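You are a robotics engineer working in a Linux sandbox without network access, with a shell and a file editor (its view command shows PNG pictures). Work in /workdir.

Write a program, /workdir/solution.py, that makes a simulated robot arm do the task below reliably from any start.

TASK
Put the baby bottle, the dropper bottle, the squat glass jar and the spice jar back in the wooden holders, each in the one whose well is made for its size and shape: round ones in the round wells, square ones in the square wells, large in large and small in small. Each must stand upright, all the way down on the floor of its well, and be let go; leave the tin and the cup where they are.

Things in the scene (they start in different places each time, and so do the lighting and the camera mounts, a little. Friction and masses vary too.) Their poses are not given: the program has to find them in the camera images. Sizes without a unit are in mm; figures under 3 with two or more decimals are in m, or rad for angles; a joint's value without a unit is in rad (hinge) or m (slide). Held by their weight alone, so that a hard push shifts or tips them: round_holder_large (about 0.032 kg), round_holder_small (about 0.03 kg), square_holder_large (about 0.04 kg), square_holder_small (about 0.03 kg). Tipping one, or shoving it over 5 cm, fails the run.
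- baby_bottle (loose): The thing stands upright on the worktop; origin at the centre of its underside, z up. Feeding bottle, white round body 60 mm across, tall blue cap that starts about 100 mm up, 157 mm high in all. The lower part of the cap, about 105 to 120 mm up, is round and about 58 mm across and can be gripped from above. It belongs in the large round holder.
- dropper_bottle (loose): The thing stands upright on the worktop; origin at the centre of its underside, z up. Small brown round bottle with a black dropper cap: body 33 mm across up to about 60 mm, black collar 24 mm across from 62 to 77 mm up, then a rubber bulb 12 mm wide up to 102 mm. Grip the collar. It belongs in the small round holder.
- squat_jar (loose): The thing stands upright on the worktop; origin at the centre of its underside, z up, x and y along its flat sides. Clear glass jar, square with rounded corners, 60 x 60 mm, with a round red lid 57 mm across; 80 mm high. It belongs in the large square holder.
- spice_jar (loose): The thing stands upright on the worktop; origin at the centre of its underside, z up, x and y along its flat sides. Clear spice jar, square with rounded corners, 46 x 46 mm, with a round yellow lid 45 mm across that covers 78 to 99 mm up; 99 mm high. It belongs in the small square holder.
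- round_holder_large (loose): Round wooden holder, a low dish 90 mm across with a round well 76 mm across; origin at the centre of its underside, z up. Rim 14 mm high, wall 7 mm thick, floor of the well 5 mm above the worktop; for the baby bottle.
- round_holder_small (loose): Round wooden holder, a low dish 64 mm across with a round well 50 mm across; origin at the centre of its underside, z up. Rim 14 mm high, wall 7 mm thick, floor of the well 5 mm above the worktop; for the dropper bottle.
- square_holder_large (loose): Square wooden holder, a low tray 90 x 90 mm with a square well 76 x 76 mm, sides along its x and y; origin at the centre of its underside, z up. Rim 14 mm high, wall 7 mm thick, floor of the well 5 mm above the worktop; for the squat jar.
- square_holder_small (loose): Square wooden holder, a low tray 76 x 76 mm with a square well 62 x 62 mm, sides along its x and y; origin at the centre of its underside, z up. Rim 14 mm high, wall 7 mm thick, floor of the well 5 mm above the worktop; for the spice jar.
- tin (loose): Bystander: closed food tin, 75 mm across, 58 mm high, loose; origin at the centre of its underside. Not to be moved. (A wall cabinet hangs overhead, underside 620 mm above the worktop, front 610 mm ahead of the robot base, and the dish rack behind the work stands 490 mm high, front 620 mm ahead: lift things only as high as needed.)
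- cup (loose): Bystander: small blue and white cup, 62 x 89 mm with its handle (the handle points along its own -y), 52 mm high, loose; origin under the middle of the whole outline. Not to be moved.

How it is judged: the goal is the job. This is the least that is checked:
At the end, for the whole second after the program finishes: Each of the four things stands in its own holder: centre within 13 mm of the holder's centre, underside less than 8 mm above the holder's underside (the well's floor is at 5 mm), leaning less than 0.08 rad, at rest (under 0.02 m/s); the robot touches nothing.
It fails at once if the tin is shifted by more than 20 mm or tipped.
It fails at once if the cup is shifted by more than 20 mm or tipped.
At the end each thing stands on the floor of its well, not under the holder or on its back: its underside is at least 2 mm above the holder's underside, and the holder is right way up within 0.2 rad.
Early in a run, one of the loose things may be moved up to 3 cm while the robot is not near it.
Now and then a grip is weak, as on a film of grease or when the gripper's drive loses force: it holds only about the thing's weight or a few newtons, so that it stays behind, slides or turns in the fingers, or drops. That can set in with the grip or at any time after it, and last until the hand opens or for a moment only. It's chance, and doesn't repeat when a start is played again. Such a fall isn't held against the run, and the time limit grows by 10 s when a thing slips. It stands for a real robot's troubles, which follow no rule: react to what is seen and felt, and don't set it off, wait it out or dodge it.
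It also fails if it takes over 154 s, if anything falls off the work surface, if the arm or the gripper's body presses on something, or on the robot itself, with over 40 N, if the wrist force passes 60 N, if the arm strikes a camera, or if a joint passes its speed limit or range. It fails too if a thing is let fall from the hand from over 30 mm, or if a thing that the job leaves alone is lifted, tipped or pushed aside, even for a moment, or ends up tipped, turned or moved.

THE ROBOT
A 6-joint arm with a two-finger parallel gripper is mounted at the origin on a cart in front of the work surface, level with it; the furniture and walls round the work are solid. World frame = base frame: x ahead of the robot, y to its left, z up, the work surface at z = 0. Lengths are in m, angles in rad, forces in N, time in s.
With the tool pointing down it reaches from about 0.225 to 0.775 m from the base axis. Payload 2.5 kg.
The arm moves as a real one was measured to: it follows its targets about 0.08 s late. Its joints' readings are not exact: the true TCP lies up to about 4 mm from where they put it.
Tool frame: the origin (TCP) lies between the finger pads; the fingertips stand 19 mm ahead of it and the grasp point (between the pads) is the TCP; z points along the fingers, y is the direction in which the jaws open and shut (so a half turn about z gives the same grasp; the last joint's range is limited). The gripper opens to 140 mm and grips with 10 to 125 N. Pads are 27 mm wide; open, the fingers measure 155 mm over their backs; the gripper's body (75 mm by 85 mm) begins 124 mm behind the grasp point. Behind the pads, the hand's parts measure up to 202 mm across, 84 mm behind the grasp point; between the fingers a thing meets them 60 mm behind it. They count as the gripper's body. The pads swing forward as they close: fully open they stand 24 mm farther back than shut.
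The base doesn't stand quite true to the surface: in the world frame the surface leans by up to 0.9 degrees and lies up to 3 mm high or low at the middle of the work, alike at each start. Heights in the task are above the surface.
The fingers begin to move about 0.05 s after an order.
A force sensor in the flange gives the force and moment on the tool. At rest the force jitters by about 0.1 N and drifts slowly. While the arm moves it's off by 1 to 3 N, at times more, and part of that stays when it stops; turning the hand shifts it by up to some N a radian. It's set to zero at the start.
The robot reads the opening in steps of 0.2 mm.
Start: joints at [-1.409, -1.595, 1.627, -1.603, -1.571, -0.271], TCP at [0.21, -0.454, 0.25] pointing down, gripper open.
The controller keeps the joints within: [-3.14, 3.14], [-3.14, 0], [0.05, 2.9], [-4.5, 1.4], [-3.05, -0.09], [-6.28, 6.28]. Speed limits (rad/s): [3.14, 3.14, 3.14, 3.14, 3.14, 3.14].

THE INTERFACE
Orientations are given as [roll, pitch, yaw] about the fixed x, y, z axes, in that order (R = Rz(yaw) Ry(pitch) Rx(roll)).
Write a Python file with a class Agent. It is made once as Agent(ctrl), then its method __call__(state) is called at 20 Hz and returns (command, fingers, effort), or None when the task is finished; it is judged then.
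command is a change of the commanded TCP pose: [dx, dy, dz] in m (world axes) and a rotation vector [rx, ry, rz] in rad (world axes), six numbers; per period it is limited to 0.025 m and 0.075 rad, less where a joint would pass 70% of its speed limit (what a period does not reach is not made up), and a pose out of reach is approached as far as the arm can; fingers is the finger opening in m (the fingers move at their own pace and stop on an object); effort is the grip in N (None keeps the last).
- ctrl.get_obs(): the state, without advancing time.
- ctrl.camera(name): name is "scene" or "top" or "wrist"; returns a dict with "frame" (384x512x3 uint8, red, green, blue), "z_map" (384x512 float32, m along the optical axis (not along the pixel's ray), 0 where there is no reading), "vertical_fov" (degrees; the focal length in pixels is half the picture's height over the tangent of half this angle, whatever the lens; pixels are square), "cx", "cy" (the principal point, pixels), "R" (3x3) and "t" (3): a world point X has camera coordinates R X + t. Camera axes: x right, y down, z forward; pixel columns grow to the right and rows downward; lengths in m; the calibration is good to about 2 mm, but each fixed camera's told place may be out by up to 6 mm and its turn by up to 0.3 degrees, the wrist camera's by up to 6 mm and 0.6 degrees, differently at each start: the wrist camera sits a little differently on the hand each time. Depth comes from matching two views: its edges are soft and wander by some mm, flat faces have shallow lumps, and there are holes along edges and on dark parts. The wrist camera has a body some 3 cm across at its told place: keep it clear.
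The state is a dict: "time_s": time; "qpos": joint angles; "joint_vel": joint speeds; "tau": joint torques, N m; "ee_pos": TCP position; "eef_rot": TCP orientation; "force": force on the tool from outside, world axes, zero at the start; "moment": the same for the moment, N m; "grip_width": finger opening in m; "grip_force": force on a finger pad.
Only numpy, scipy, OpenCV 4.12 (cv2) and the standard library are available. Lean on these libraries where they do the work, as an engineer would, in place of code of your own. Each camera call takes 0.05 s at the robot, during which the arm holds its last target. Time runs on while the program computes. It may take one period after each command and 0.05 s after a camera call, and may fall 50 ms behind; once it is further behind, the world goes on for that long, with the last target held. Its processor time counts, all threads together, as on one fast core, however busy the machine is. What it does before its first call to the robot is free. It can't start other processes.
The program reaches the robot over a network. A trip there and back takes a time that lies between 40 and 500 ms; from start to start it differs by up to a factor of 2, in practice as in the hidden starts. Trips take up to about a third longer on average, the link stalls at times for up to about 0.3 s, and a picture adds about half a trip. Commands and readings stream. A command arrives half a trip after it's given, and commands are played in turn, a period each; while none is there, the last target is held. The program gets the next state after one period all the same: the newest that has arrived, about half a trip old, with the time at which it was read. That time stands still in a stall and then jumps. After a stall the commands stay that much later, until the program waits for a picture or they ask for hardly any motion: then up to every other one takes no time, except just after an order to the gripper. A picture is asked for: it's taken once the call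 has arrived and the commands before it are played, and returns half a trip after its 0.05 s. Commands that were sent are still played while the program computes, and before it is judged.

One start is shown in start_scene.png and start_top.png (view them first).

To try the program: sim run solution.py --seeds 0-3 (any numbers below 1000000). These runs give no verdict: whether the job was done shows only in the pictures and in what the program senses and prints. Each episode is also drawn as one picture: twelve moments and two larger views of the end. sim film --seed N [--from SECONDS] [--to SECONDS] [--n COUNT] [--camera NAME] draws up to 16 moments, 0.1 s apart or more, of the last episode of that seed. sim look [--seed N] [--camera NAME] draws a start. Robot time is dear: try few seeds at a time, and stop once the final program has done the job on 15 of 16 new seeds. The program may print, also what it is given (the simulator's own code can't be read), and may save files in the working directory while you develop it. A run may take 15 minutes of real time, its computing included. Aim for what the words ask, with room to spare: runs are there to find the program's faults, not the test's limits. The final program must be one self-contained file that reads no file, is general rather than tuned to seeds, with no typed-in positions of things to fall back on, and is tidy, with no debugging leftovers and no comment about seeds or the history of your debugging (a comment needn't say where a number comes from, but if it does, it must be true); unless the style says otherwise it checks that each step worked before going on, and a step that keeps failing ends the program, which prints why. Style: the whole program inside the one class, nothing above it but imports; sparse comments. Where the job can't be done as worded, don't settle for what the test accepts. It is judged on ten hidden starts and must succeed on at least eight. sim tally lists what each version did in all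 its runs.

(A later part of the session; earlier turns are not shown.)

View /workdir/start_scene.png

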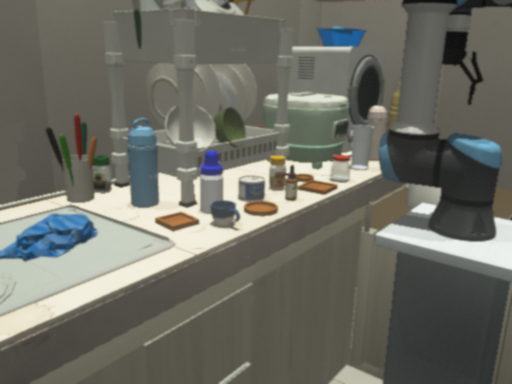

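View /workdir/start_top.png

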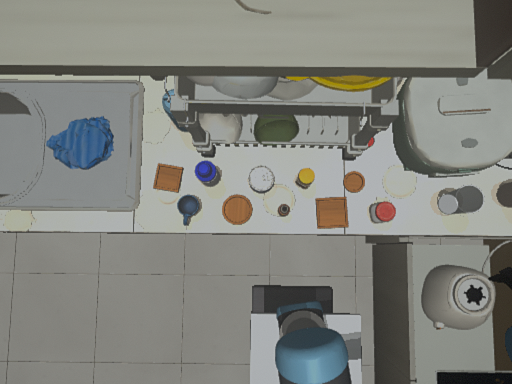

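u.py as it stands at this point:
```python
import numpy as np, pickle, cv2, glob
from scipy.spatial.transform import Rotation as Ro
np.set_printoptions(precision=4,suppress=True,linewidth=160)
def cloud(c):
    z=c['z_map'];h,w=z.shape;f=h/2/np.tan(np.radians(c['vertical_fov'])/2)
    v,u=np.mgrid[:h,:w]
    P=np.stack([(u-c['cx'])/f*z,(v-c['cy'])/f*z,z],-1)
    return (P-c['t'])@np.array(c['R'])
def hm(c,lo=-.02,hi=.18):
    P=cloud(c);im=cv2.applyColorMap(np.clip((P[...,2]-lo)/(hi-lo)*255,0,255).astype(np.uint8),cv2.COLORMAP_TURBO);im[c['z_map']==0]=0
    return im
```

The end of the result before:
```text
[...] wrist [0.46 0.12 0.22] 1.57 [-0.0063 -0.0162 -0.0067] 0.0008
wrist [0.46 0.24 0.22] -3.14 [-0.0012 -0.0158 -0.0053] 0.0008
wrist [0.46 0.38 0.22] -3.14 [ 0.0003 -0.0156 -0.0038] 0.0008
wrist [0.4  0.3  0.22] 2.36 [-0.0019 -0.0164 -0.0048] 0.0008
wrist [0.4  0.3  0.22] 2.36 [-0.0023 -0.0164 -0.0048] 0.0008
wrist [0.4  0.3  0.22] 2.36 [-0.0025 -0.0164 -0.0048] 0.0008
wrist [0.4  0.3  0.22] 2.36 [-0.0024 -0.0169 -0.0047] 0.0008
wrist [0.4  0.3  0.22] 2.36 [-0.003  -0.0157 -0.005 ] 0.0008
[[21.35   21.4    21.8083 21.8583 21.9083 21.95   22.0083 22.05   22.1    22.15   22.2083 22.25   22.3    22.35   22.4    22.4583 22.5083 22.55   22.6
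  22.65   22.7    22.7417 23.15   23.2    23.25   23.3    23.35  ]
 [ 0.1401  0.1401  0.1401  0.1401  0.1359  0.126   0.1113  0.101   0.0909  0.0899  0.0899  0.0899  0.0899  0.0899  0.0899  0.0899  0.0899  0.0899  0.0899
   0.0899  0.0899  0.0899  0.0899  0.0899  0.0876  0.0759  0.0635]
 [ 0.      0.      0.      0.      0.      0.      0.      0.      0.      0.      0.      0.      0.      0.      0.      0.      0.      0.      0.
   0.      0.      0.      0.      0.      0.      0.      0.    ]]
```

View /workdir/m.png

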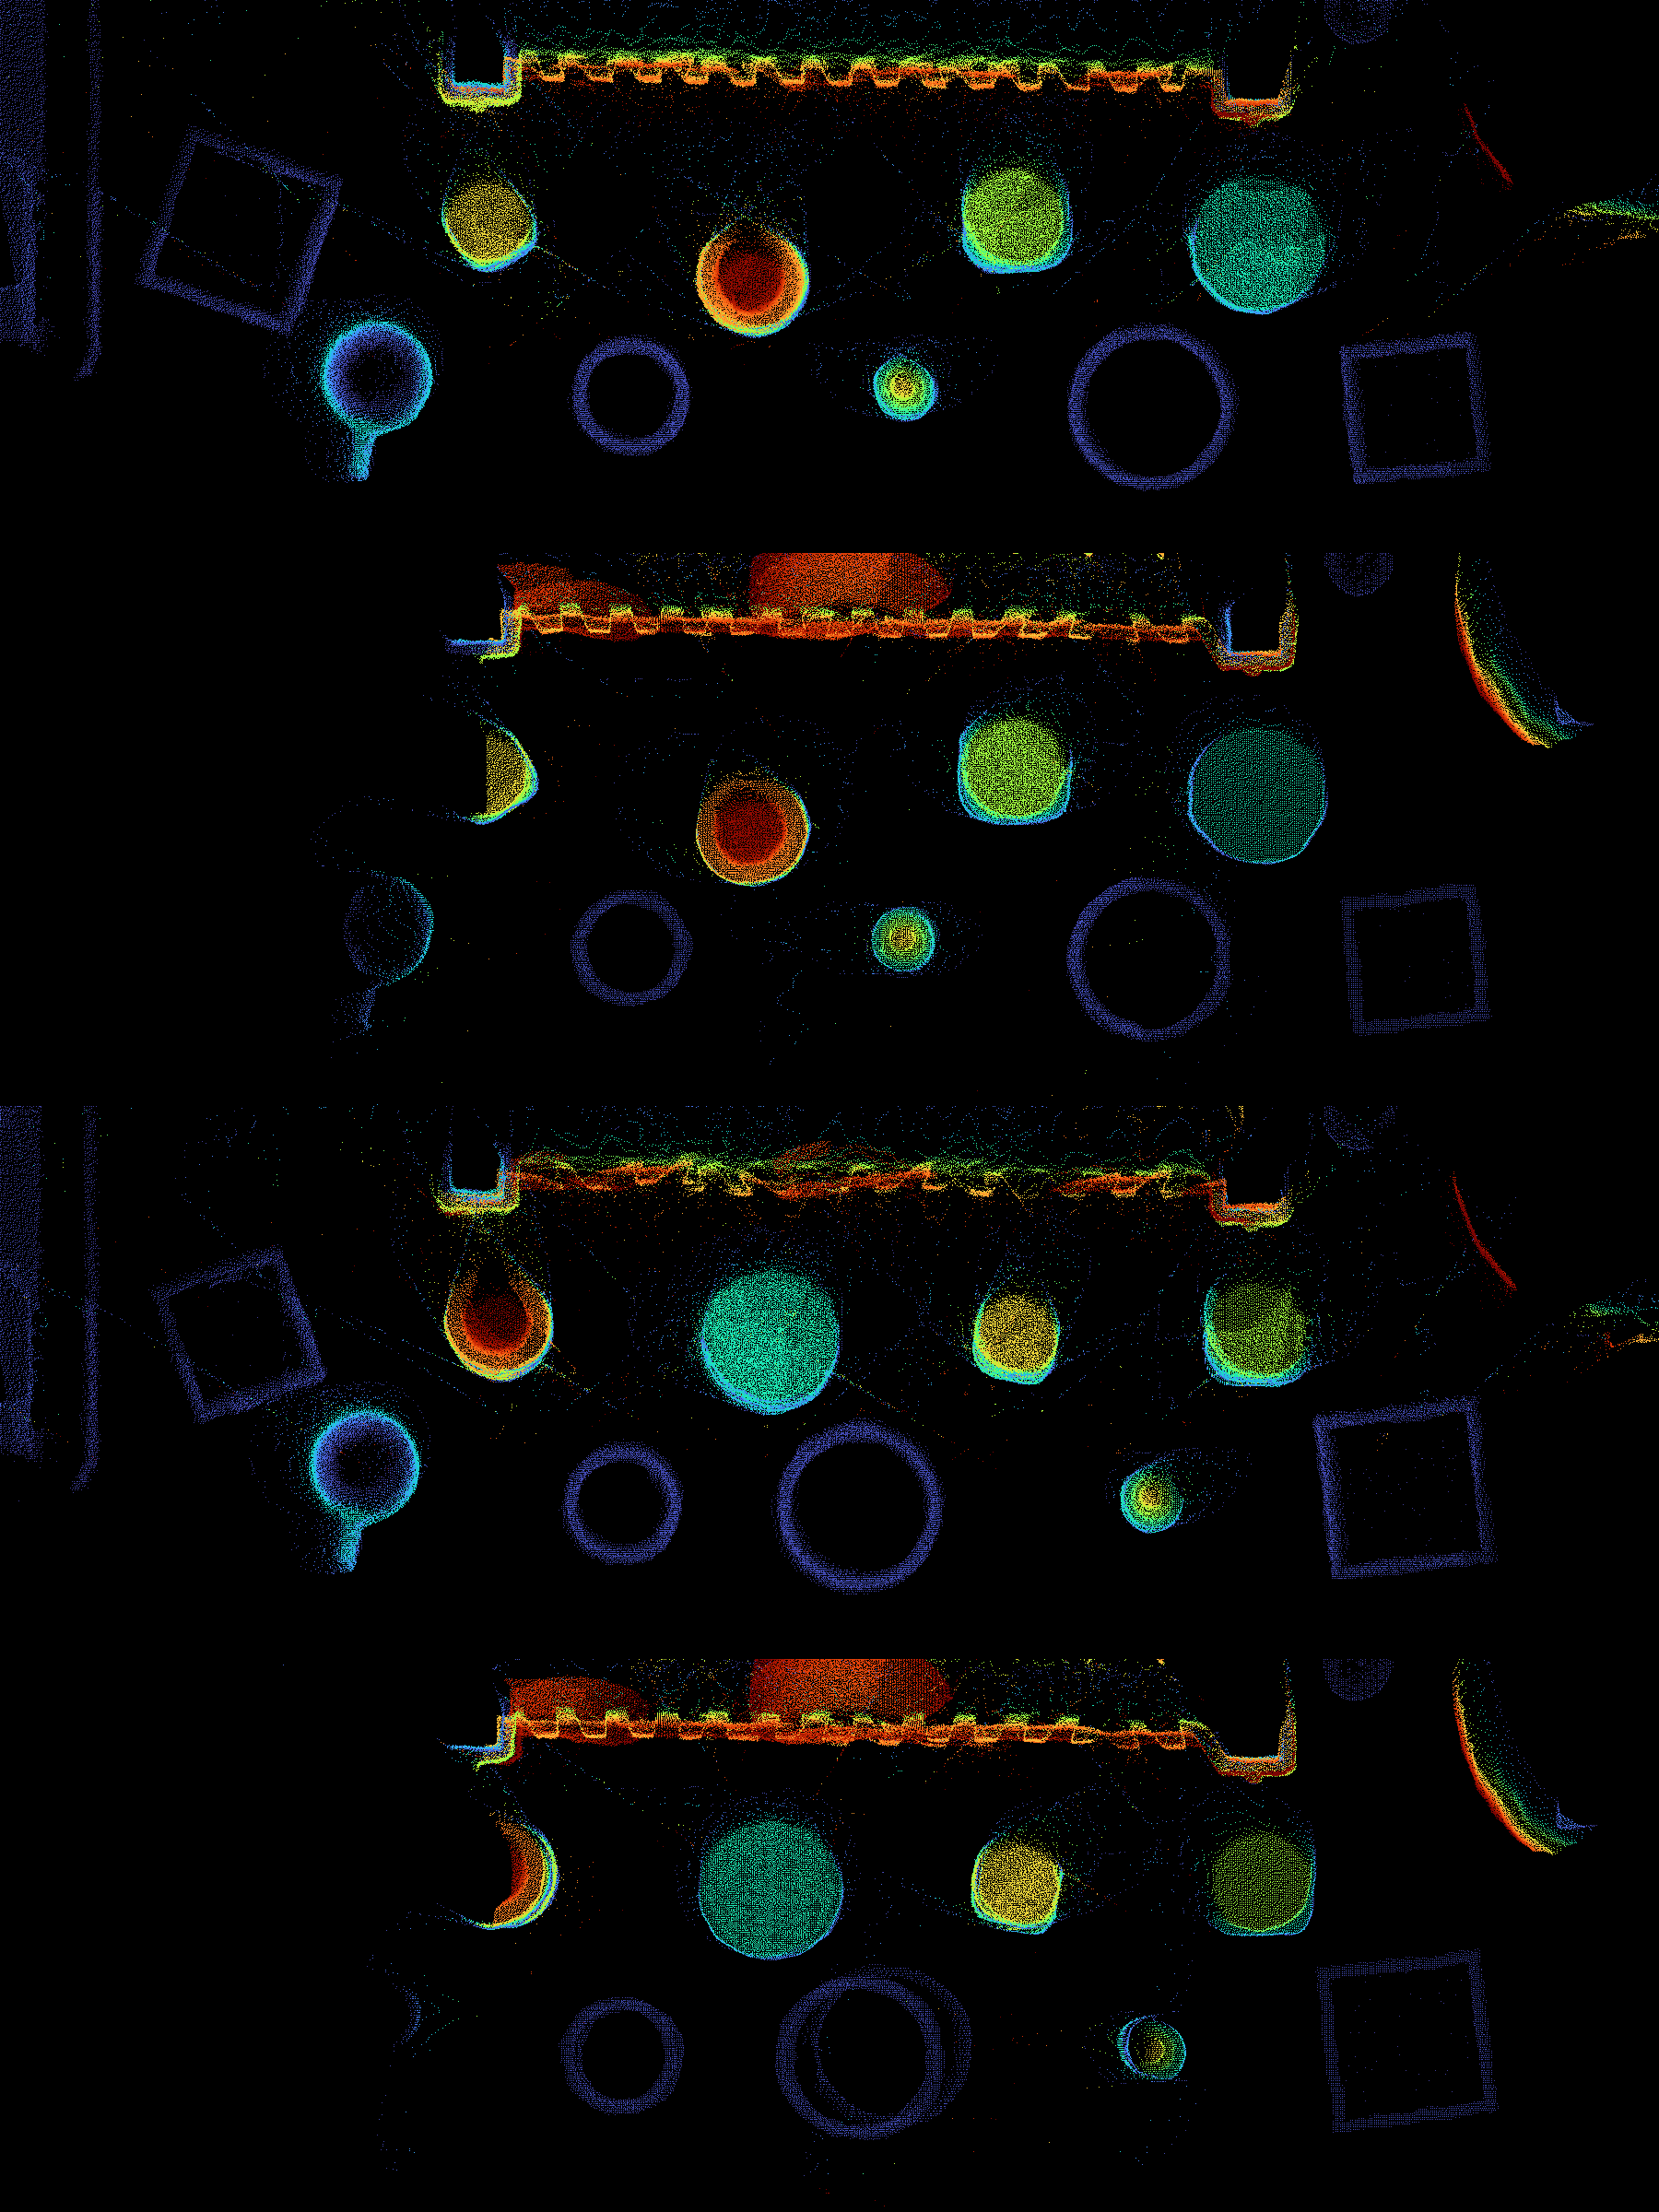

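```bash
cd /workdir; cat > a2.py <<'E'
from u import *
from scipy.optimize import least_squares
exec(open('a1.py').read().split('rows=[]')[0])
f=sorted(glob.glob('d/p1*'))
o,l=pickle.load(open(f[0],'rb'))
def px(u,v): return np.array([.66-v/1843,.55-u/1843])
cen={'spice':px(488,220),'baby':px(752,280),'squat':px(1017,218),'drop':px(904,387),'tin':px(1258,245),'cup':px(377,377),'rl':px(1151,407)}
pts=[];cols=[]
for c in o[2:10]:
    P=cloud(c);k,_=plane(P);P[...,2]-=k[0]*(P[...,0]-.49)+k[1]*(P[...,1]-.12)+k[2]
    pts.append(P.reshape(-1,3));cols.append(c['frame'].reshape(-1,3))
P=np.vstack(pts);C=np.vstack(cols)
ims=[]
for n,c in cen.items():
    r=np.linalg.norm(P[:,:2]-c,axis=1);m=(r<.055)&(P[:,2]<.165)&(P[:,2]>-.003)
    im=np.full((850,280,3),(60,120,60),np.uint8)
    for g in range(0,170,10): im[835-g*5]=(0,0,0); cv2.putText(im,str(g),(245,833-g*5),0,.4,(255,255,255))
    im[:,::50]=0
    im[(835-P[m,2]*5000).astype(int),(r[m]*5000).astype(int)]=C[m][:,::-1]
    ims.append(im)
cv2.imwrite('m.png',np.hstack(ims))
ims=[]
for ff in f:
    o,l=pickle.load(open(ff,'rb'))
    g=np.median([c['frame'].max(2) for c in o[2:10]],0).astype(np.uint8)
    ims.append(np.hstack([cv2.resize(np.clip(g[205:275,a:a+90]*2.,0,255).astype(np.uint8),None,fx=8,fy=8,interpolation=0) for a in (90,370)]))
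    Z=np.array([c['z_map'] for c in o[2:10]]);Z[Z==0]=np.nan;Z=np.nanmedian(Z,0);print(Z[240:250,125:135].mean(),Z[240:250,405:415].mean(),Z[378:,270:330].mean())
cv2.imwrite('m2.png',np.vstack(ims))
E
python3 a2.py 2>&1 | grep -v -i warn
```

View /workdir/m.png

View /workdir/m2.png

```text
  Z=np.array([c['z_map'] for c in o[2:10]]);Z[Z==0]=np.nan;Z=np.nanmedian(Z,0);print(Z[240:250,125:135].mean(),Z[240:250,405:415].mean(),Z[378:,270:330].mean())
0.1736889 0.18504936 0.08245533
0.17374945 0.1857372 0.079955935
```

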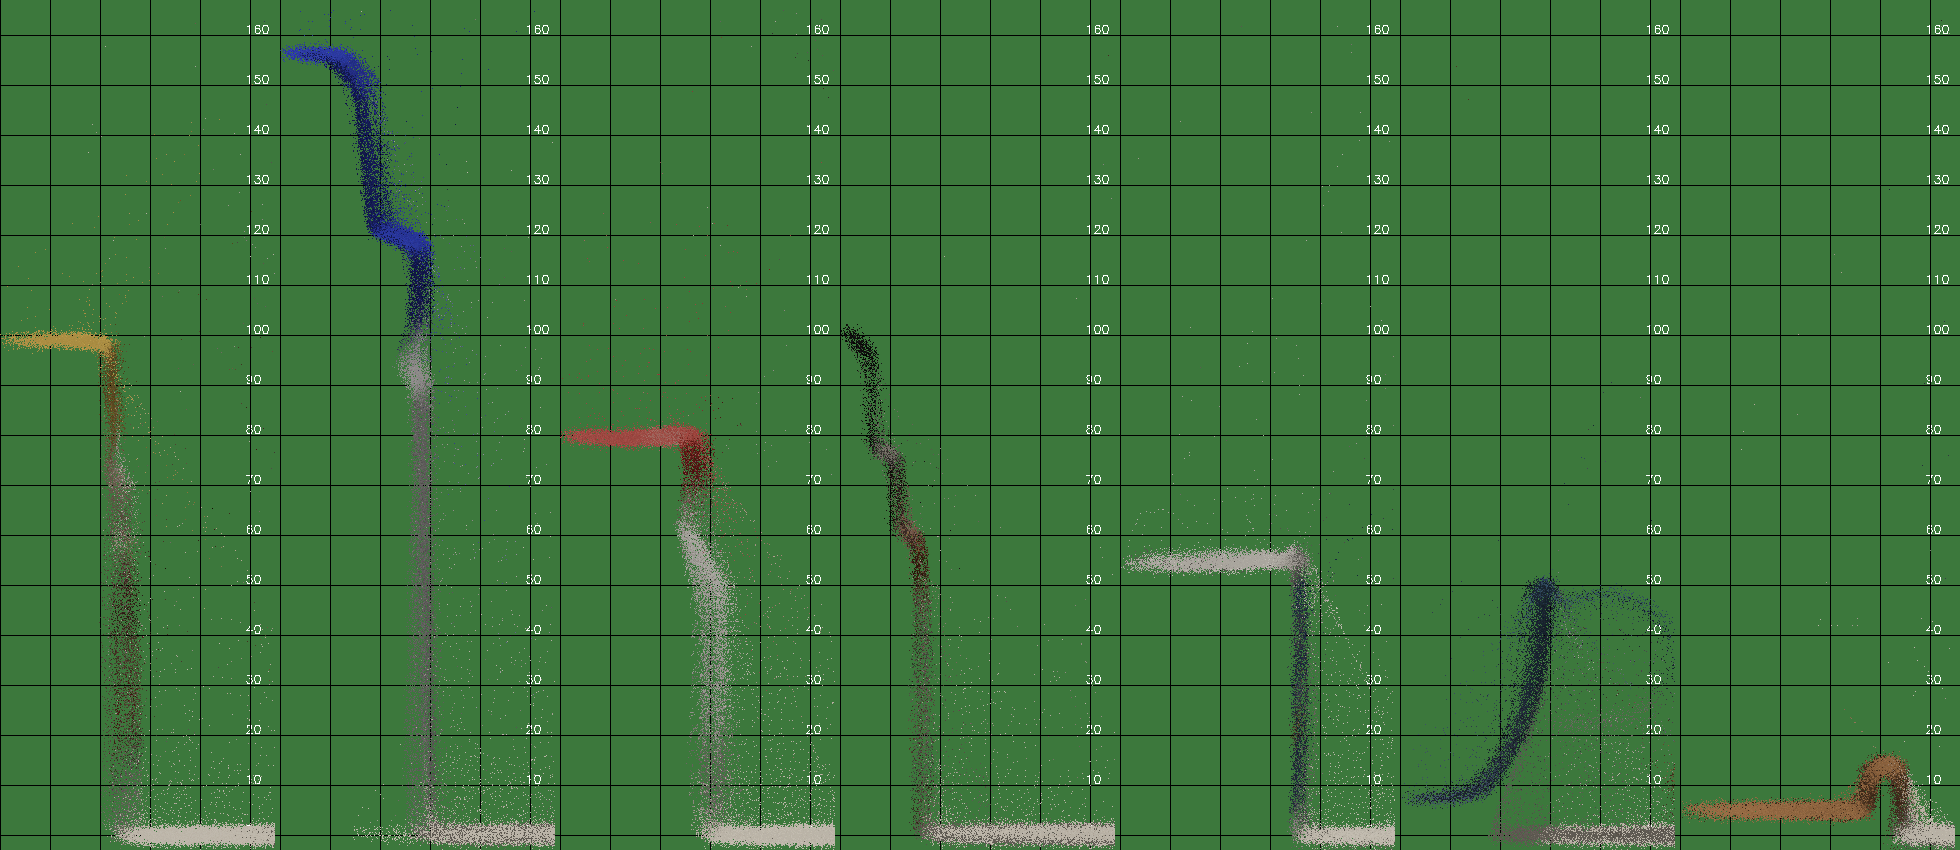

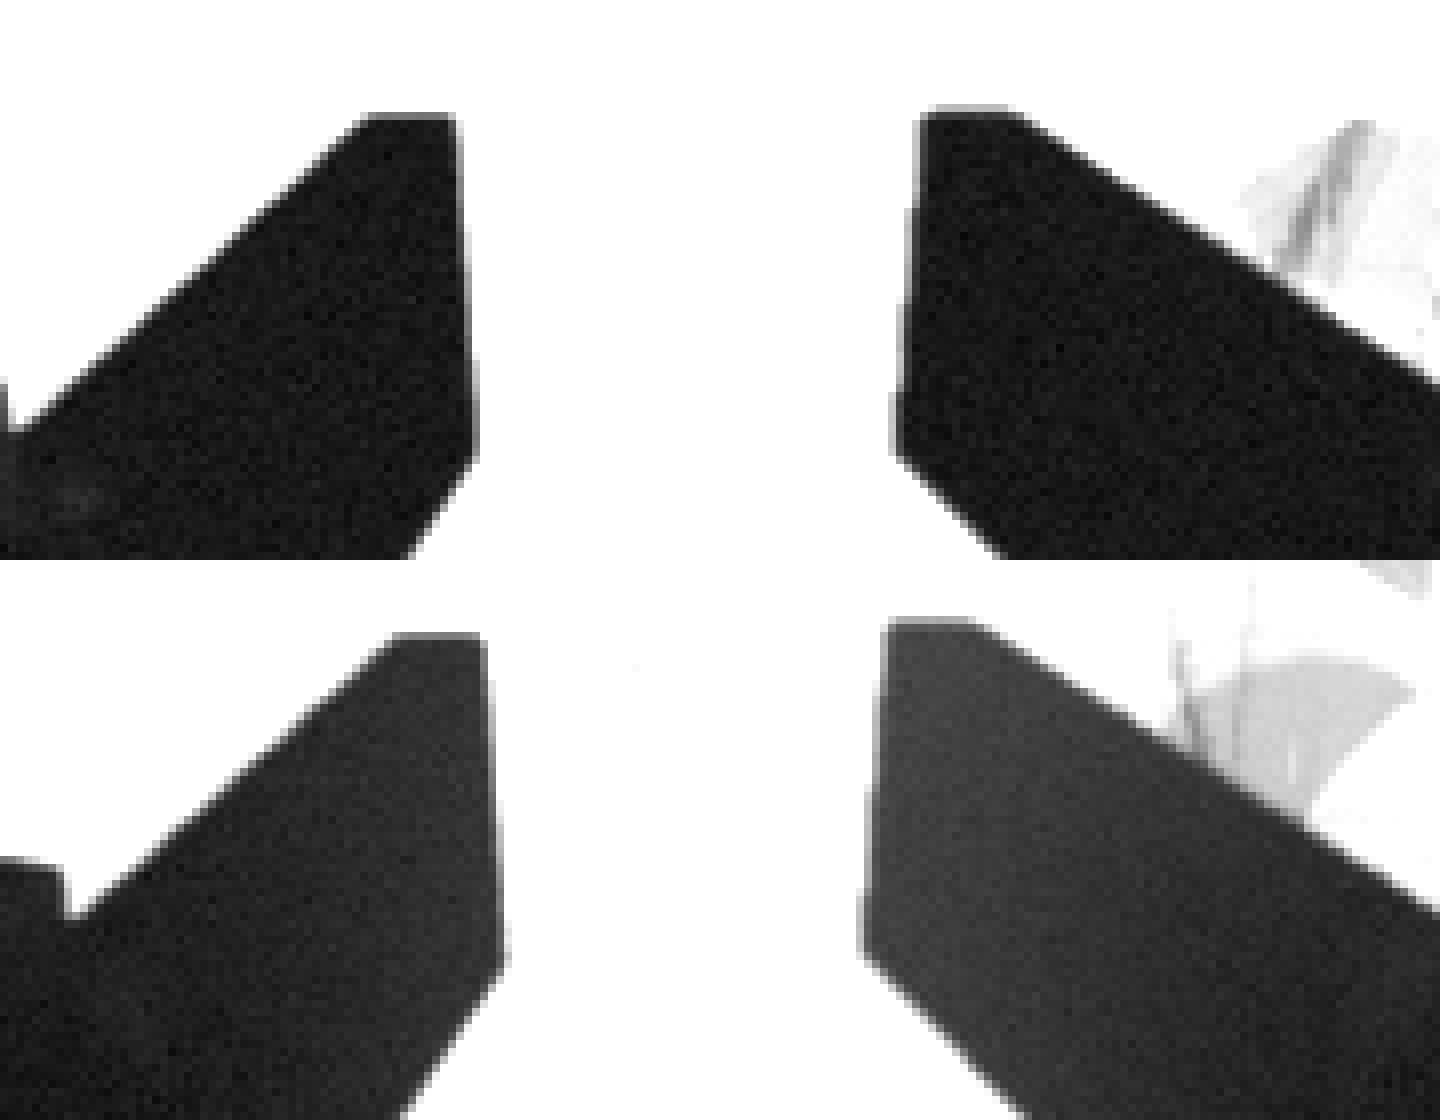

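```bash
cd /workdir; cat > solution.py <<'E'
import itertools

import cv2
import numpy as np
from scipy import ndimage, sparse
from scipy.optimize import least_squares
from scipy.sparse.csgraph import dijkstra
from scipy.spatial.transform import Rotation, Slerp


class Agent:
    """Puts two bottles and two jars into their wooden holders.

    A pose is (position, rotation matrix); the steps are generators that yield one command a period.
    """

    class Failure(Exception):
        pass

    # Outlines as stacked prisms: bottom, top, half width, corner radius.
    SHAPES = {
        "baby bottle": [(0, .119, .029, .029), (.119, .156, .0175, .0175)],
        "dropper bottle": [(0, .060, .0165, .0165), (.060, .077, .012, .012), (.077, .101, .006, .006)],
        "squat jar": [(0, .054, .0295, .019), (.054, .068, .026, .026), (.068, .080, .028, .028)],
        "spice jar": [(0, .074, .023, .012), (.074, .099, .0225, .0225)],
        "large round holder": [(0, .014, .045, .045)],
        "small round holder": [(0, .014, .032, .032)],
        "large square holder": [(0, .014, .045, 0)],
        "small square holder": [(0, .014, .038, 0)],
        "tin": [(0, .058, .0375, .0375)],
        "cup": [(0, .052, .031, .031)],
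    }
    HOLDER = {"baby bottle": "large round holder", "dropper bottle": "small round holder",
              "squat jar": "large square holder", "spice jar": "small square holder"}
    # What gives an item away: colour, band of heights, and the height and half width of that patch.
    MARKS = {
        "baby bottle": ("blue", .135, .180, .153, .017),
        "dropper bottle": ("dark", .030, .115, .062, .015),
        "squat jar": ("red", .060, .100, .080, .028),
        "spice jar": ("yellow", .085, .120, .099, .0225),
        "large round holder": ("wood", -.01, .022, .010, .045),
        "small round holder": ("wood", -.01, .022, .010, .032),
        "large square holder": ("wood", -.01, .022, .010, .045),
        "small square holder": ("wood", -.01, .022, .010, .038),
        "tin": ("pale", .044, .067, .055, .037),
        "cup": ("blue", -.01, .062, .045, .030),
    }
    # Height of the grip on the thing, its width there, and how far ahead of the TCP the pads take it.
    GRIPS = {"baby bottle": (.111, .058, .002), "dropper bottle": (.071, .024, .012),
             "squat jar": (.048, .060, 0), "spice jar": (.062, .046, 0)}
    WALL, FLOOR, RIM = .007, .005, .014
    WORKTOP = (.375, .605, -.30, .52)
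    MAP = (.20, .76, -.48, .68)
    CELL = .004
    DT = .05
    EFFORT = 35.
    PLAY = .026
    TRAVEL_Z = .20
    TILT = .18
    TRIES = 5

    def __init__(self, ctrl):
        self.ctrl = ctrl
        self.opening = .14
        self.poses = {}
        self.top_shift = np.zeros(3)
        self.lens_turn, self.lens_shift = np.eye(3), np.zeros(3)
        self.steps = self.run()

    def __call__(self, state):
        self.state = state
        try:
            return next(self.steps), self.opening, self.EFFORT
        except StopIteration:
            return None
        except self.Failure as why:
            print(f"Stopped: {why}")
            return None

    # ---------------------------------------------------------------- geometry

    @staticmethod
    def turn(rotvec):
        return cv2.Rodrigues(np.asarray(rotvec, float))[0]

    @staticmethod
    def down(yaw, tilt):
        """The hand pointing down, leaning toward its camera's side."""
        return Rotation.from_euler("xyz", [np.pi, tilt, yaw]).as_matrix()

    @staticmethod
    def compose(a, b):
        return a[0] + a[1] @ b[0], a[1] @ b[1]

    @staticmethod
    def invert(a):
        return -a[1].T @ a[0], a[1].T

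    @staticmethod
    def lean(pose):
        return np.arccos(np.clip(pose[1][2, 2], -1, 1))

    @staticmethod
    def heading(pose):
        return np.arctan2(pose[1][1, 0] - pose[1][0, 1], pose[1][0, 0] + pose[1][1, 1])

    @staticmethod
    def wrap(angle, period=2 * np.pi):
        return (angle + period / 2) % period - period / 2

    @staticmethod
    def raised(pose, dz):
        return pose[0] + [0, 0, dz], pose[1]

    @staticmethod
    def outline(x, y, half, corner):
        a, b = np.abs(x) - half + corner, np.abs(y) - half + corner
        return np.hypot(np.maximum(a, 0), np.maximum(b, 0)) + np.minimum(np.maximum(a, b), 0) - corner

    def is_square(self, name):
        return self.SHAPES[name][0][3] < self.SHAPES[name][0][2]

    def top_of(self, name):
        return self.SHAPES[name][-1][1]

    def distance(self, name, q):
        """Signed distance from the item's surface of points given in its own frame."""
        x, y, z = q.T
        d = np.inf
        for _, top, half, corner in self.SHAPES[name]:
            side, end = self.outline(x, y, half, corner), np.maximum(z - top, -.002 - z)
            d = np.minimum(d, np.hypot(np.maximum(side, 0), np.maximum(end, 0))
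                           + np.minimum(np.maximum(side, end), 0))
        if name.endswith("holder"):
            d = np.minimum(np.maximum(d, -np.maximum(side + self.WALL, self.FLOOR - z)), z)
        return d

    def surface(self, name):
        """Points round the item's outline, in its own frame."""
        angle = np.linspace(0, 2 * np.pi, 24, endpoint=False)
        ray = np.c_[np.cos(angle), np.sin(angle)]
        rings = []
        for bottom, top, half, corner in self.SHAPES[name]:
            xy = np.sign(ray.round(6)) * (half - corner) + corner * ray
            rings += [np.c_[xy, np.full(len(xy), z)] for z in (bottom, top)]
        return np.vstack(rings)

    @staticmethod
    def pad_setback(opening):
        return .1 * (1 - np.sqrt(1 - (opening * 5 - .049) ** 2))

    def hand(self, opening):
        """Points on the hand, its camera and the wrist, in the tool frame."""
        pad, back = opening / 2, self.pad_setback(opening)
        knuckle = max(pad + .033, .068)
        boxes = [((-.0135, 0, .0135), (pad, pad + .009), (.019, -.005, -.03)),
                 ((-.019, 0, .019), (pad, pad + .016, pad + .033), (-.046 - back,)),
                 ((-.019, 0, .019), (pad, knuckle - .015, knuckle), (-.06 - back, -.1, -.15)),
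                 ((-.038, 0, .038), (0, .022, .043), (-.124, -.17, -.225)),
                 ((.055, .09), (0, .03), (-.185,)),
                 ((-.05, 0, .05), (0, .025, .05), (-.28, -.33))]
        half = np.array([p for box in boxes for p in itertools.product(*box)])
        return np.vstack([half, half * [1, -1, 1]])

    # ---------------------------------------------------------------- pictures

    def picture(self, camera):
        return self.digest(self.ctrl.camera(camera), camera)

    def digest(self, shot, camera):
        """Points and colours of a picture, turned so that the worktop in it is level."""
        depth = shot["z_map"]
        rows, cols = depth.shape
        focal = rows / 2 / np.tan(np.radians(shot["vertical_fov"]) / 2)
        K = np.array([[focal, 0, shot["cx"]], [0, focal, shot["cy"]], [0, 0, 1]])
        eye = self.invert((np.asarray(shot["t"]), np.asarray(shot["R"])))
        tool = None
        if camera == "wrist":
            tool = self.compose(eye, self.invert(self.mount))
            eye = self.compose(eye, (self.lens_shift, self.lens_turn))
        else:
            eye = eye[0] + self.top_shift, eye[1]
        v, u = np.indices(depth.shape, np.float32)
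        local = cv2.merge([(u - K[0, 2]) / focal * depth, (v - K[1, 2]) / focal * depth, depth.astype(float)])
        valid = depth > (.1 if tool else .3)

        hue, sat, val = cv2.split(cv2.cvtColor(cv2.GaussianBlur(shot["frame"], (3, 3), 0), cv2.COLOR_RGB2HSV))
        colours = {"wood": (hue >= 5) & (hue <= 21) & (sat > 105) & (val > 30),
                   "red": ((hue <= 7) | (hue >= 170)) & (sat > 90) & (val > 35),
                   "yellow": (hue >= 15) & (hue <= 35) & (sat > 110) & (val > 45),
                   "blue": (hue >= 92) & (hue <= 135) & (sat > 60),
                   "pale": sat < 90}

        few = local[::4, ::4][(valid & colours["pale"])[::4, ::4]] @ eye[1].T + eye[0]
        few = few[self.inside(few, self.WORKTOP) & (np.abs(few[:, 2]) < .025)]
        if len(few) < 100:
            raise self.Failure(f"the {camera} camera does not see the worktop")
        pivot = tool[0] if tool else few.mean(0)
        A = np.c_[few[:, :2] - pivot[:2], np.ones(len(few))]
        plane = np.array([0, 0, np.median(few[:, 2])])
        for band in (.008, .005, .003, .002, .002):
            near = np.abs(A @ plane - few[:, 2]) < band
            plane = np.linalg.lstsq(A[near], few[near, 2], rcond=None)[0]
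        level = self.turn([-plane[1], plane[0], 0])
        eye = pivot + level @ (eye[0] - pivot), level @ eye[1]
        points = cv2.transform(local, np.c_[eye[1], eye[0]])
        height = points[..., 2] - plane[2]

        bare = valid & (np.abs(height) < .003) & colours["pale"]
        colours["dark"] = (val < .62 * np.percentile(val[bare], 75)) & ~(colours["blue"] & (val > 40))
        spread = cv2.morphologyEx(depth, cv2.MORPH_GRADIENT, np.ones((3, 3), np.uint8))
        return {"K": K, "eye": eye, "tool": tool, "points": points, "height": height, "table": plane[2],
                "valid": valid, "smooth": valid & (spread < .016), "colours": colours, "bare": bare}

    @staticmethod
    def inside(points, box):
        x, y = points[..., 0], points[..., 1]
        return (x > box[0]) & (x < box[1]) & (y > box[2]) & (y < box[3])

    @staticmethod
    def project(view, points):
        q = (points - view["eye"][0]) @ view["eye"][1] @ view["K"].T
        return q[:, :2] / q[:, 2:]

    def calibrate(self, shots):
        """Finds how the wrist camera really sits from where it sees the tips of the open fingers."""
        grey = np.max([s["frame"].max(2) for s in shots], 0)
        shot = shots[0]
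        focal = grey.shape[0] / 2 / np.tan(np.radians(shot["vertical_fov"]) / 2)
        centre = np.array([shot["cx"], shot["cy"]])
        tips = np.array([[.0135, -.07, -.005], [.0135, .07, -.005]])
        tips = (tips - self.mount[0]) @ self.mount[1]
        corners = []
        for tip, inward in zip(tips, (1, -1)):
            u0, v0 = (centre + focal * tip[:2] / tip[2]).astype(int) - 24
            patch = grey[v0:v0 + 48, u0:u0 + 48]
            dark = patch < np.percentile(patch, 3) + 30
            v, u = np.nonzero(ndimage.binary_opening(dark, np.ones((3, 3))))
            k = np.argmax(inward * u - v)
            guess = np.float32([[u[k] + u0, v[k] + v0]])
            sharp = np.minimum(grey, np.percentile(patch[~dark], 30)).astype(np.float32)
            corners.append(cv2.cornerSubPix(sharp, guess, (5, 5), (-1, -1), (3, 30, .01))[0])

        def miss(x):
            q = (tips - x[:3]) @ self.turn([0, 0, x[3]])
            return (centre + focal * q[:, :2] / q[:, 2:] - corners).ravel()

        x = least_squares(miss, np.zeros(4)).x
        if np.linalg.norm(x[:3]) > .014 or abs(x[3]) > .025:
            raise self.Failure("the fingertips are not where the wrist camera should see them")
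        self.lens_shift, self.lens_turn = x[:3], self.turn([0, 0, x[3]])

    def spot(self, view, name, near=None):
        """Rough pose of a standing item by its mark, and a score up to 1."""
        colour, low, high, level, half = self.MARKS[name]
        height, step = view["height"], .002
        marked = view["valid"] & view["colours"][colour] & (height > low) & (height < high)
        past = view["valid"] & ~marked & (height < max(level - .02, .005))
        box = self.WORKTOP if near is None else (near[0] - .11, near[0] + .11, near[1] - .11, near[1] + .11)
        size = int((box[3] - box[2]) / step), int((box[1] - box[0]) / step)
        corner = np.array([box[0], box[2], view["table"] + level])
        warp = view["K"] @ view["eye"][1].T @ np.c_[[0, step, 0], [step, 0, 0], corner - view["eye"][0]]
        plan = cv2.warpPerspective(marked.astype(np.float32) - past, warp, size,
                                   flags=cv2.INTER_LINEAR | cv2.WARP_INVERSE_MAP)
        square = name.endswith("square holder")
        reach = int((half * (1.42 if square else 1) + .012) / step)
        x, y = (np.indices((2 * reach + 1,) * 2) - reach) * step
        best = -np.inf, None
        for yaw in np.radians(np.arange(-45, 45, 5)) if square else (0,):
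            c, s = np.cos(yaw), np.sin(yaw)
            d = self.outline(c * x + s * y, c * y - s * x, half, 0 if square else half)
            body, ring = (d < 0) & (d > -.016), (d > .001) & (d < .009)
            kernel = np.float32(body / body.sum() - ring / ring.sum()) / 2
            score = cv2.filter2D(plan, -1, kernel, borderType=cv2.BORDER_CONSTANT)
            score[cv2.filter2D(np.maximum(plan, 0), -1, np.float32(body / body.sum()),
                               borderType=cv2.BORDER_CONSTANT) < .2] = 0
            if near is not None:
                score[np.hypot(*(np.indices(score.shape) * step - .11)) > .045] = 0
            i, j = np.unravel_index(score.argmax(), score.shape)
            if score[i, j] > best[0]:
                best = score[i, j], (np.array([box[0] + i * step, box[2] + j * step, view["table"]]),
                                     self.turn([0, 0, yaw]))
        score, pose = best
        if name == "cup":
            out = view["points"][marked & (height > .025)][:, :2] - pose[0][:2]
            out = out[np.abs(np.hypot(*out.T) - .047) < .01].sum(0)
            pose = pose[0], self.turn([0, 0, np.arctan2(out[1], out[0])])
        return pose, score

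    def points_near(self, view, name, pose, reach):
        points, height = view["points"], view["height"]
        if name.endswith("holder"):
            keep = view["smooth"] & (view["bare"] | view["colours"]["wood"] & (height < .02))
        else:
            keep = view["smooth"] & (height > .004) & ~(view["colours"]["wood"] & (height < .018))
        points = points[keep]
        span = self.SHAPES[name][0][2] * 1.42 + self.top_of(name) + reach
        points = points[np.abs(points[:, 1] - pose[0][1]) < span]
        hand = (points - view["tool"][0]) @ view["tool"][1]
        fingers = ((np.abs(hand[:, 0]) < .024) & (hand[:, 2] < .024)
                   & (np.abs(hand[:, 1]) > self.state["grip_width"] / 2 - .004))
        q = (points - pose[0]) @ pose[1]
        _, _, half, corner = self.SHAPES[name][0]
        close = self.outline(q[:, 0], q[:, 1], half, corner) < reach
        return points[~fingers & close & (q[:, 2] < self.top_of(name) + reach)]

    def fit(self, view, name, pose, free=False):
        """Fits the item's shape to the points; returns its pose and the share of points it explains."""
        points = self.points_near(view, name, pose, .010)
        if len(points) < 150:
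            return pose, 0.
        points = points[::len(points) // 1500 + 1]
        arm = np.array([0, 0, self.top_of(name) / 2])
        moves = [0, 1] + ([] if name.endswith("holder") else [2]) + [3, 4] * free + [5] * self.is_square(name)

        def moved(x):
            full = np.zeros(6)
            full[moves] = x
            R = pose[1] @ self.turn(full[3:] * .025)
            return pose[0] + full[:3] * .001 + (pose[1] - R) @ arm, R

        def miss(x):
            p, R = moved(x)
            return self.distance(name, (points - p) @ R) * 1000

        spins = (0, 21, 42) if name.endswith("jar") else (0,)
        starts = [np.r_[np.zeros(len(moves) - 1), spin] + .1 for spin in spins]
        fits = [least_squares(miss, x, loss="cauchy", f_scale=1.5, xtol=2e-3, ftol=1e-4, max_nfev=25,
                              x_scale=30.) for x in starts]
        best = min(fits, key=lambda f: f.cost)
        return moved(best.x), np.mean(np.abs(best.fun) < 2.5)

    def measure(self, view, name, least=.3):
        """Updates a standing item's pose from a wrist picture; False if it is not seen well."""
        pose, score = self.spot(view, name, self.poses[name][0])
        if score < least:
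            return False
        if name not in ("tin", "cup"):
            pose, share = self.fit(view, name, pose, name in self.HOLDER)
            if share < .7:
                return False
            if self.lean(pose) < .06:
                upright = pose[0] + pose[1][:, 2] * [.04, .04, 0], self.turn([0, 0, self.heading(pose)])
                pose = self.fit(view, name, upright)[0] if name in self.HOLDER else pose
        self.poses[name] = pose
        return True
E
cat > a3.py <<'E'
from u import *
import time, solution
for f in sorted(glob.glob('d/p1*')):
    o,l=pickle.load(open(f,'rb'))
    A=solution.Agent.__new__(solution.Agent);A.poses={};A.top_shift=np.zeros(3);A.state={'grip_width':.14}
    c=o[2];st=c['st'];A.mount=A.compose(A.invert((st['ee_pos'],Ro.from_euler('xyz',st['eef_rot']).as_matrix())),A.invert((c['t'],c['R'])))
    A.calibrate([o[3],o[4],o[8]]);print(A.lens_shift*1000,A.lens_turn[1,0])
    A.calibrate([o[6],o[9],o[8]]);print(A.lens_shift*1000,A.lens_turn[1,0])
    t=time.time();v=A.digest(o[0],'top');print(time.time()-t)
    V=[A.digest(c,'wrist') for c in o[2:11]]
    for n in A.SHAPES:
        t=time.time();p,s=A.spot(v,n);print(n,p[0],round(np.degrees(A.heading(p))),round(s,2),round(time.time()-t,3))
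        for w in V:
            A.poses[n]=p;t=time.time()
            q,s=A.spot(w,n,p[0])
            if s<.3: continue
            if n in('tin','cup'): print('     ',round(s,2),q[0]*1000,np.degrees(A.heading(q)).round());continue
            q2,sh=A.fit(w,n,q,n in A.HOLDER);t=time.time()-t;ok=A.measure(w,n);r=A.poses[n]
            print('      s %.2f share %.2f lean %.3f'%(s,sh,A.lean(q2)),ok,((r[0]-[0,0,w['table']])*1000).round(1),round(np.degrees(A.wrap(A.heading(r),np.pi/2)),1),'t %.3f tab %.1f'%(t,w['table']*1000), 'yaw %.0f'%np.degrees(np.arctan2(w['tool'][1][1,0],w['tool'][1][0,0])))
E
python3 a3.py
```

```text
[-0.4082  0.4557  3.7743] 0.002701043664260425
[-0.3751  0.4021  3.6818] 0.001833608150487056
0.025030136108398438
baby bottle [0.529  0.14   0.0012] 0 0.85 0.005
      s 0.70 share 0.95 lean 0.006 True [510.2 144.3   0.1] 0.0 t 0.017 tab -1.0 yaw 180
      s 0.87 share 0.94 lean 0.011 True [510.5 144.1   0.2] 0.0 t 0.017 tab -1.5 yaw -90
      s 0.84 share 0.93 lean 0.004 True [510.3 144.3   0.2] 0.0 t 0.016 tab -1.5 yaw 180
      s 0.87 share 0.92 lean 0.014 True [510.1 144.1   0.2] 0.0 t 0.016 tab -1.5 yaw 90
      s 0.49 share 0.96 lean 0.005 True [511.1 144.2   0.3] 0.0 t 0.016 tab -2.1 yaw 180
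dropper bottle [0.451  0.06   0.0012] 0 0.78 0.004
      s 0.68 share 0.46 lean 0.271 False [451.   60.    0.8] 0.0 t 0.015 tab 0.4 yaw -90
      s 0.67 share 0.46 lean 0.279 False [451.  60.   1.] 0.0 t 0.018 tab 0.2 yaw 180
      s 0.83 share 0.99 lean 0.020 True [451.5  62.   -0.5] 0.0 t 0.016 tab -1.0 yaw 180
      s 0.89 share 0.98 lean 0.032 True [451.7  61.7  -0.4] 0.0 t 0.015 tab -1.5 yaw -90
      s 0.81 share 1.00 lean 0.006 True [451.6  62.1  -0.4] 0.0 t 0.014 tab -1.5 yaw 180
      s 0.71 share 1.00 lean 0.008 True [451.3  61.9  -0.1] 0.0 t 0.018 tab -1.5 yaw 90
      s 0.65 share 1.00 lean 0.003 True [452.3  61.7  -0.2] 0.0 t 0.024 tab -2.1 yaw 180
squat jar [ 0.545  -0.002   0.0012] 0 0.89 0.005
      s 0.62 share 1.00 lean 0.017 True [544.4   2.5  -0.6] -0.6 t 0.039 tab 0.4 yaw -90
      s 0.89 share 1.00 lean 0.013 True [544.7   2.2  -0.3] 4.4 t 0.032 tab 0.2 yaw 180
      s 0.94 share 1.00 lean 0.004 True [544.6   1.   -0.4] 2.1 t 0.034 tab -1.0 yaw 180
      s 0.96 share 1.00 lean 0.007 True [544.8   1.4  -0.4] 1.2 t 0.035 tab -1.5 yaw -90
      s 0.49 share 1.00 lean 0.012 True [544.6   0.9  -0.5] -0.1 t 0.040 tab -1.5 yaw 180
      s 0.89 share 1.00 lean 0.019 True [544.7   1.3  -0.5] -1.6 t 0.035 tab -1.5 yaw 90
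      s 0.46 share 1.00 lean 0.012 True [545.5   0.8  -0.3] 1.0 t 0.059 tab -2.1 yaw 180
spice jar [0.541  0.282  0.0012] 0 0.77 0.006
      s 0.33 share 1.00 lean 0.036 True [540.7 288.6  -0.4] 28.1 t 0.051 tab -1.0 yaw 180
      s 0.48 share 1.00 lean 0.021 True [540.9 289.   -0.6] 31.3 t 0.043 tab -1.5 yaw -90
      s 0.51 share 0.99 lean 0.012 True [541.2 288.5  -0.2] 29.7 t 0.041 tab -1.5 yaw 90
      s 0.88 share 1.00 lean 0.006 True [542.3 287.5  -0.3] 28.3 t 0.036 tab -2.1 yaw 180
      s 0.75 share 1.00 lean 0.011 True [543.  286.7  -0.1] 30.7 t 0.036 tab -2.9 yaw 180
      s 0.85 share 1.00 lean 0.005 True [542.6 287.   -0.3] 33.3 t 0.036 tab -2.5 yaw 135
large round holder [ 0.443  -0.076   0.0012] 0 0.8 0.007
      s 0.93 share 0.99 lean 0.000 True [440.4 -70.2   0. ] 0.0 t 0.011 tab 0.4 yaw -90
      s 0.94 share 1.00 lean 0.000 True [440.3 -71.2   0. ] 0.0 t 0.013 tab 0.2 yaw 180
      s 0.93 share 0.99 lean 0.000 True [440.7 -71.6   0. ] 0.0 t 0.011 tab -1.0 yaw 180
      s 0.43 share 1.00 lean 0.000 True [441.1 -72.2   0. ] 0.0 t 0.011 tab -1.5 yaw -90
      s 0.93 share 1.00 lean 0.000 True [440.6 -72.1   0. ] 0.0 t 0.011 tab -1.5 yaw 180
      s 0.88 share 0.99 lean 0.000 True [441.3 -72.4   0. ] 0.0 t 0.012 tab -1.5 yaw 90
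      s 0.34 share 0.99 lean 0.000 True [441.7 -72.6   0. ] 0.0 t 0.010 tab -2.1 yaw 180
small round holder [0.449  0.206  0.0012] 0 0.84 0.005
      s 0.33 share 0.99 lean 0.000 True [446.6 212.3   0. ] 0.0 t 0.011 tab 0.2 yaw 180
      s 0.95 share 0.99 lean 0.000 True [446.4 212.    0. ] 0.0 t 0.010 tab -1.0 yaw 180
      s 0.93 share 1.00 lean 0.000 True [446.2 211.3   0. ] 0.0 t 0.009 tab -1.5 yaw -90
      s 0.95 share 0.99 lean 0.000 True [447.4 211.5   0. ] 0.0 t 0.009 tab -1.5 yaw 180
      s 0.94 share 1.00 lean 0.000 True [446.7 210.7   0. ] 0.0 t 0.010 tab -1.5 yaw 90
      s 0.95 share 1.00 lean 0.000 True [447.7 210.9   0. ] 0.0 t 0.009 tab -2.1 yaw 180
      s 0.95 share 1.00 lean 0.000 True [448.4 210.6   0. ] 0.0 t 0.009 tab -2.9 yaw 180
      s 0.94 share 1.00 lean 0.000 True [448.1 210.8   0. ] 0.0 t 0.011 tab -2.5 yaw 135
large square holder [0.537  0.42   0.0012] -20 0.88 0.133
      s 0.66 share 0.94 lean 0.000 True [536.6 423.8   0. ] -18.4 t 0.057 tab -2.1 yaw 180
      s 0.95 share 0.91 lean 0.000 True [537.  423.3   0. ] -19.2 t 0.055 tab -2.9 yaw 180
      s 0.87 share 0.91 lean 0.000 True [536.5 423.7   0. ] -18.9 t 0.052 tab -2.5 yaw 135
small square holder [ 0.443  -0.22    0.0012] 5 0.76 0.109
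      s 0.93 share 0.91 lean 0.000 True [ 440.1 -214.     0. ] 4.5 t 0.048 tab 0.4 yaw -90
      s 0.94 share 0.90 lean 0.000 True [ 439.9 -215.1    0. ] 5.5 t 0.050 tab 0.2 yaw 180
      s 0.71 share 0.89 lean 0.000 True [ 440.2 -215.9    0. ] 5.6 t 0.055 tab -1.0 yaw 180
tin [ 0.531  -0.134   0.0012] 0 0.81 0.006
      0.92 [ 529.     -130.        0.4284] 0.0
      0.89 [ 529.     -130.        0.2123] 0.0
      0.39 [ 527.     -130.       -0.9668] 0.0
      0.53 [ 525.     -122.       -1.4632] 0.0
cup [0.459  0.346  0.0012] 170 0.84 0.006
      0.51 [457.     340.      -1.4883] 167.0
      0.63 [457.     352.      -1.4632] 173.0
      0.81 [457.     350.      -2.1477] 172.0
      0.88 [459.     350.      -2.9344] 171.0
      0.84 [459.     350.      -2.5435] 171.0
[-0.4657  3.2445 -2.4868] 0.009347901988444082
[-0.416   3.1175 -2.6688] 0.006638301251487511
0.012834787368774414
baby bottle [ 0.539  0.278 -0.002] 0 0.8 0.006
      s 0.38 share 0.96 lean 0.014 True [545.2 281.2   1.1] 0.0 t 0.019 tab -3.2 yaw 90
      s 0.76 share 0.95 lean 0.006 True [546.2 281.1   0.6] 0.0 t 0.015 tab -3.9 yaw -180
      s 0.56 share 0.96 lean 0.008 True [546.8 280.5   0.7] 0.0 t 0.018 tab -4.7 yaw -180
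      s 0.70 share 0.96 lean 0.010 True [546.8 280.5   0.7] 0.0 t 0.019 tab -4.4 yaw 135
dropper bottle [ 0.443 -0.068 -0.002] 0 0.84 0.006
      s 0.70 share 1.00 lean 0.023 True [449.2 -71.5  -0.4] 0.0 t 0.021 tab -1.5 yaw -90
      s 0.82 share 1.00 lean 0.019 True [449.4 -72.2  -0.1] 0.0 t 0.017 tab -1.6 yaw -180
      s 0.66 share 1.00 lean 0.037 True [448.8 -72.7  -0.4] 0.0 t 0.019 tab -2.7 yaw -180
      s 0.67 share 1.00 lean 0.015 True [449.8 -73.3  -0.1] 0.0 t 0.021 tab -3.2 yaw -180
      s 0.65 share 0.54 lean 0.115 False [443.  -68.    1.2] 0.0 t 0.022 tab -3.2 yaw 90
squat jar [ 0.535 -0.128 -0.002] 0 0.89 0.006
      s 0.95 share 1.00 lean 0.012 True [ 541.7 -129.5   -0.1] -0.7 t 0.039 tab -1.5 yaw -90
      s 0.94 share 1.00 lean 0.009 True [ 541.6 -130.7   -0.1] 1.2 t 0.033 tab -1.6 yaw -180
      s 0.45 share 0.99 lean 0.017 True [ 542.7 -132.3   -0.1] -1.1 t 0.056 tab -3.2 yaw -180
spice jar [ 0.531  0.002 -0.002] 0 0.78 0.006
      s 0.61 share 1.00 lean 0.013 True [538.5   2.5   0.2] -11.1 t 0.035 tab -1.5 yaw -90
      s 0.82 share 1.00 lean 0.013 True [538.7   1.1   0.2] -12.5 t 0.032 tab -1.6 yaw -180
      s 0.89 share 1.00 lean 0.005 True [538.8  -0.9   0.2] -4.0 t 0.035 tab -2.7 yaw -180
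      s 0.94 share 1.00 lean 0.005 True [539.   -1.5   0.3] -10.8 t 0.037 tab -3.2 yaw -90
      s 0.38 share 0.99 lean 0.012 True [539.   -1.1   0.1] -9.5 t 0.038 tab -3.2 yaw -180
      s 0.82 share 1.00 lean 0.014 True [539.1  -2.    0.1] -8.0 t 0.035 tab -3.2 yaw 90
      s 0.42 share 0.99 lean 0.024 True [539.9  -2.6   0.1] -8.1 t 0.049 tab -3.9 yaw -180
large round holder [ 0.449  0.072 -0.002] 0 0.83 0.006
      s 0.85 share 0.99 lean 0.000 True [453.2  73.1   0. ] 0.0 t 0.009 tab -1.5 yaw -90
      s 0.93 share 1.00 lean 0.000 True [444.4  87.8   0. ] 0.0 t 0.010 tab -1.6 yaw -180
      s 0.93 share 1.00 lean 0.000 True [445.3  86.7   0. ] 0.0 t 0.011 tab -2.7 yaw -180
      s 0.92 share 0.99 lean 0.000 True [444.2  86.6   0. ] 0.0 t 0.010 tab -3.2 yaw -90
      s 0.94 share 0.99 lean 0.000 True [445.6  86.2   0. ] 0.0 t 0.008 tab -3.2 yaw -180
      s 0.94 share 0.99 lean 0.000 True [444.2  86.    0. ] 0.0 t 0.010 tab -3.2 yaw 90
      s 0.95 share 0.99 lean 0.000 True [446.2  85.3   0. ] 0.0 t 0.010 tab -3.9 yaw -180
      s 0.52 share 0.99 lean 0.000 True [446.2  84.4   0. ] 0.0 t 0.010 tab -4.7 yaw -180
      s 0.39 share 0.99 lean 0.000 True [446.4  83.6   0. ] 0.0 t 0.009 tab -4.4 yaw 135
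small round holder [ 0.443  0.218 -0.002] 0 0.83 0.005
      s 0.94 share 0.99 lean 0.000 True [446.8 216.7   0. ] 0.0 t 0.008 tab -2.7 yaw -180
      s 0.95 share 1.00 lean 0.000 True [446.4 216.2   0. ] 0.0 t 0.009 tab -3.2 yaw -90
      s 0.95 share 0.99 lean 0.000 True [447.2 215.6   0. ] 0.0 t 0.009 tab -3.2 yaw -180
      s 0.94 share 1.00 lean 0.000 True [446.3 214.6   0. ] 0.0 t 0.012 tab -3.2 yaw 90
      s 0.94 share 1.00 lean 0.000 True [447.7 213.9   0. ] 0.0 t 0.009 tab -3.9 yaw -180
      s 0.96 share 1.00 lean 0.000 True [448.  213.6   0. ] 0.0 t 0.009 tab -4.7 yaw -180
      s 0.94 share 1.00 lean 0.000 True [448.1 213.7   0. ] 0.0 t 0.009 tab -4.4 yaw 135
large square holder [ 0.449 -0.208 -0.002] 5 0.83 0.125
      s 0.92 share 0.87 lean 0.000 True [ 454.9 -208.2    0. ] 6.6 t 0.053 tab -1.5 yaw -90
      s 0.91 share 0.87 lean 0.000 True [ 454.9 -209.5    0. ] 6.3 t 0.056 tab -1.6 yaw -180
      s 0.78 share 0.88 lean 0.000 True [ 455.2 -210.5    0. ] 6.1 t 0.054 tab -2.7 yaw -180
      s 0.32 share 0.86 lean 0.000 True [ 452.  -205.4    0. ] 6.2 t 0.054 tab -3.2 yaw -180
small square holder [ 0.535  0.424 -0.002] 20 0.84 0.112
      s 0.35 share 0.88 lean 0.000 True [539.4 424.    0. ] 19.4 t 0.052 tab -3.2 yaw -180
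      s 0.57 share 0.98 lean 0.000 True [539.6 423.6   0. ] 19.6 t 0.049 tab -3.9 yaw -180
      s 0.93 share 0.92 lean 0.000 True [540.9 422.2   0. ] 19.3 t 0.047 tab -4.7 yaw -180
      s 0.81 share 0.92 lean 0.000 True [540.3 421.9   0. ] 19.8 t 0.046 tab -4.4 yaw 135
tin [ 0.531  0.138 -0.002] 0 0.84 0.006
      0.38 [531.     134.      -1.5706] 0.0
      0.82 [535.     134.      -2.7293] 0.0
      0.91 [537.     134.      -3.2108] 0.0
      0.85 [535.     134.      -3.2238] 0.0
      0.91 [535.   134.    -3.23] 0.0
      0.56 [535.     136.      -3.9361] 0.0
      0.44 [535.    134.     -4.687] 0.0
cup [ 0.465  0.358 -0.002] 170 0.84 0.005
      0.68 [469.     360.      -3.2238] 176.0
      0.62 [469.     356.      -3.9361] 169.0
      0.47 [471.    354.     -4.687] 168.0
      0.53 [471.     356.      -4.3572] 171.0
```

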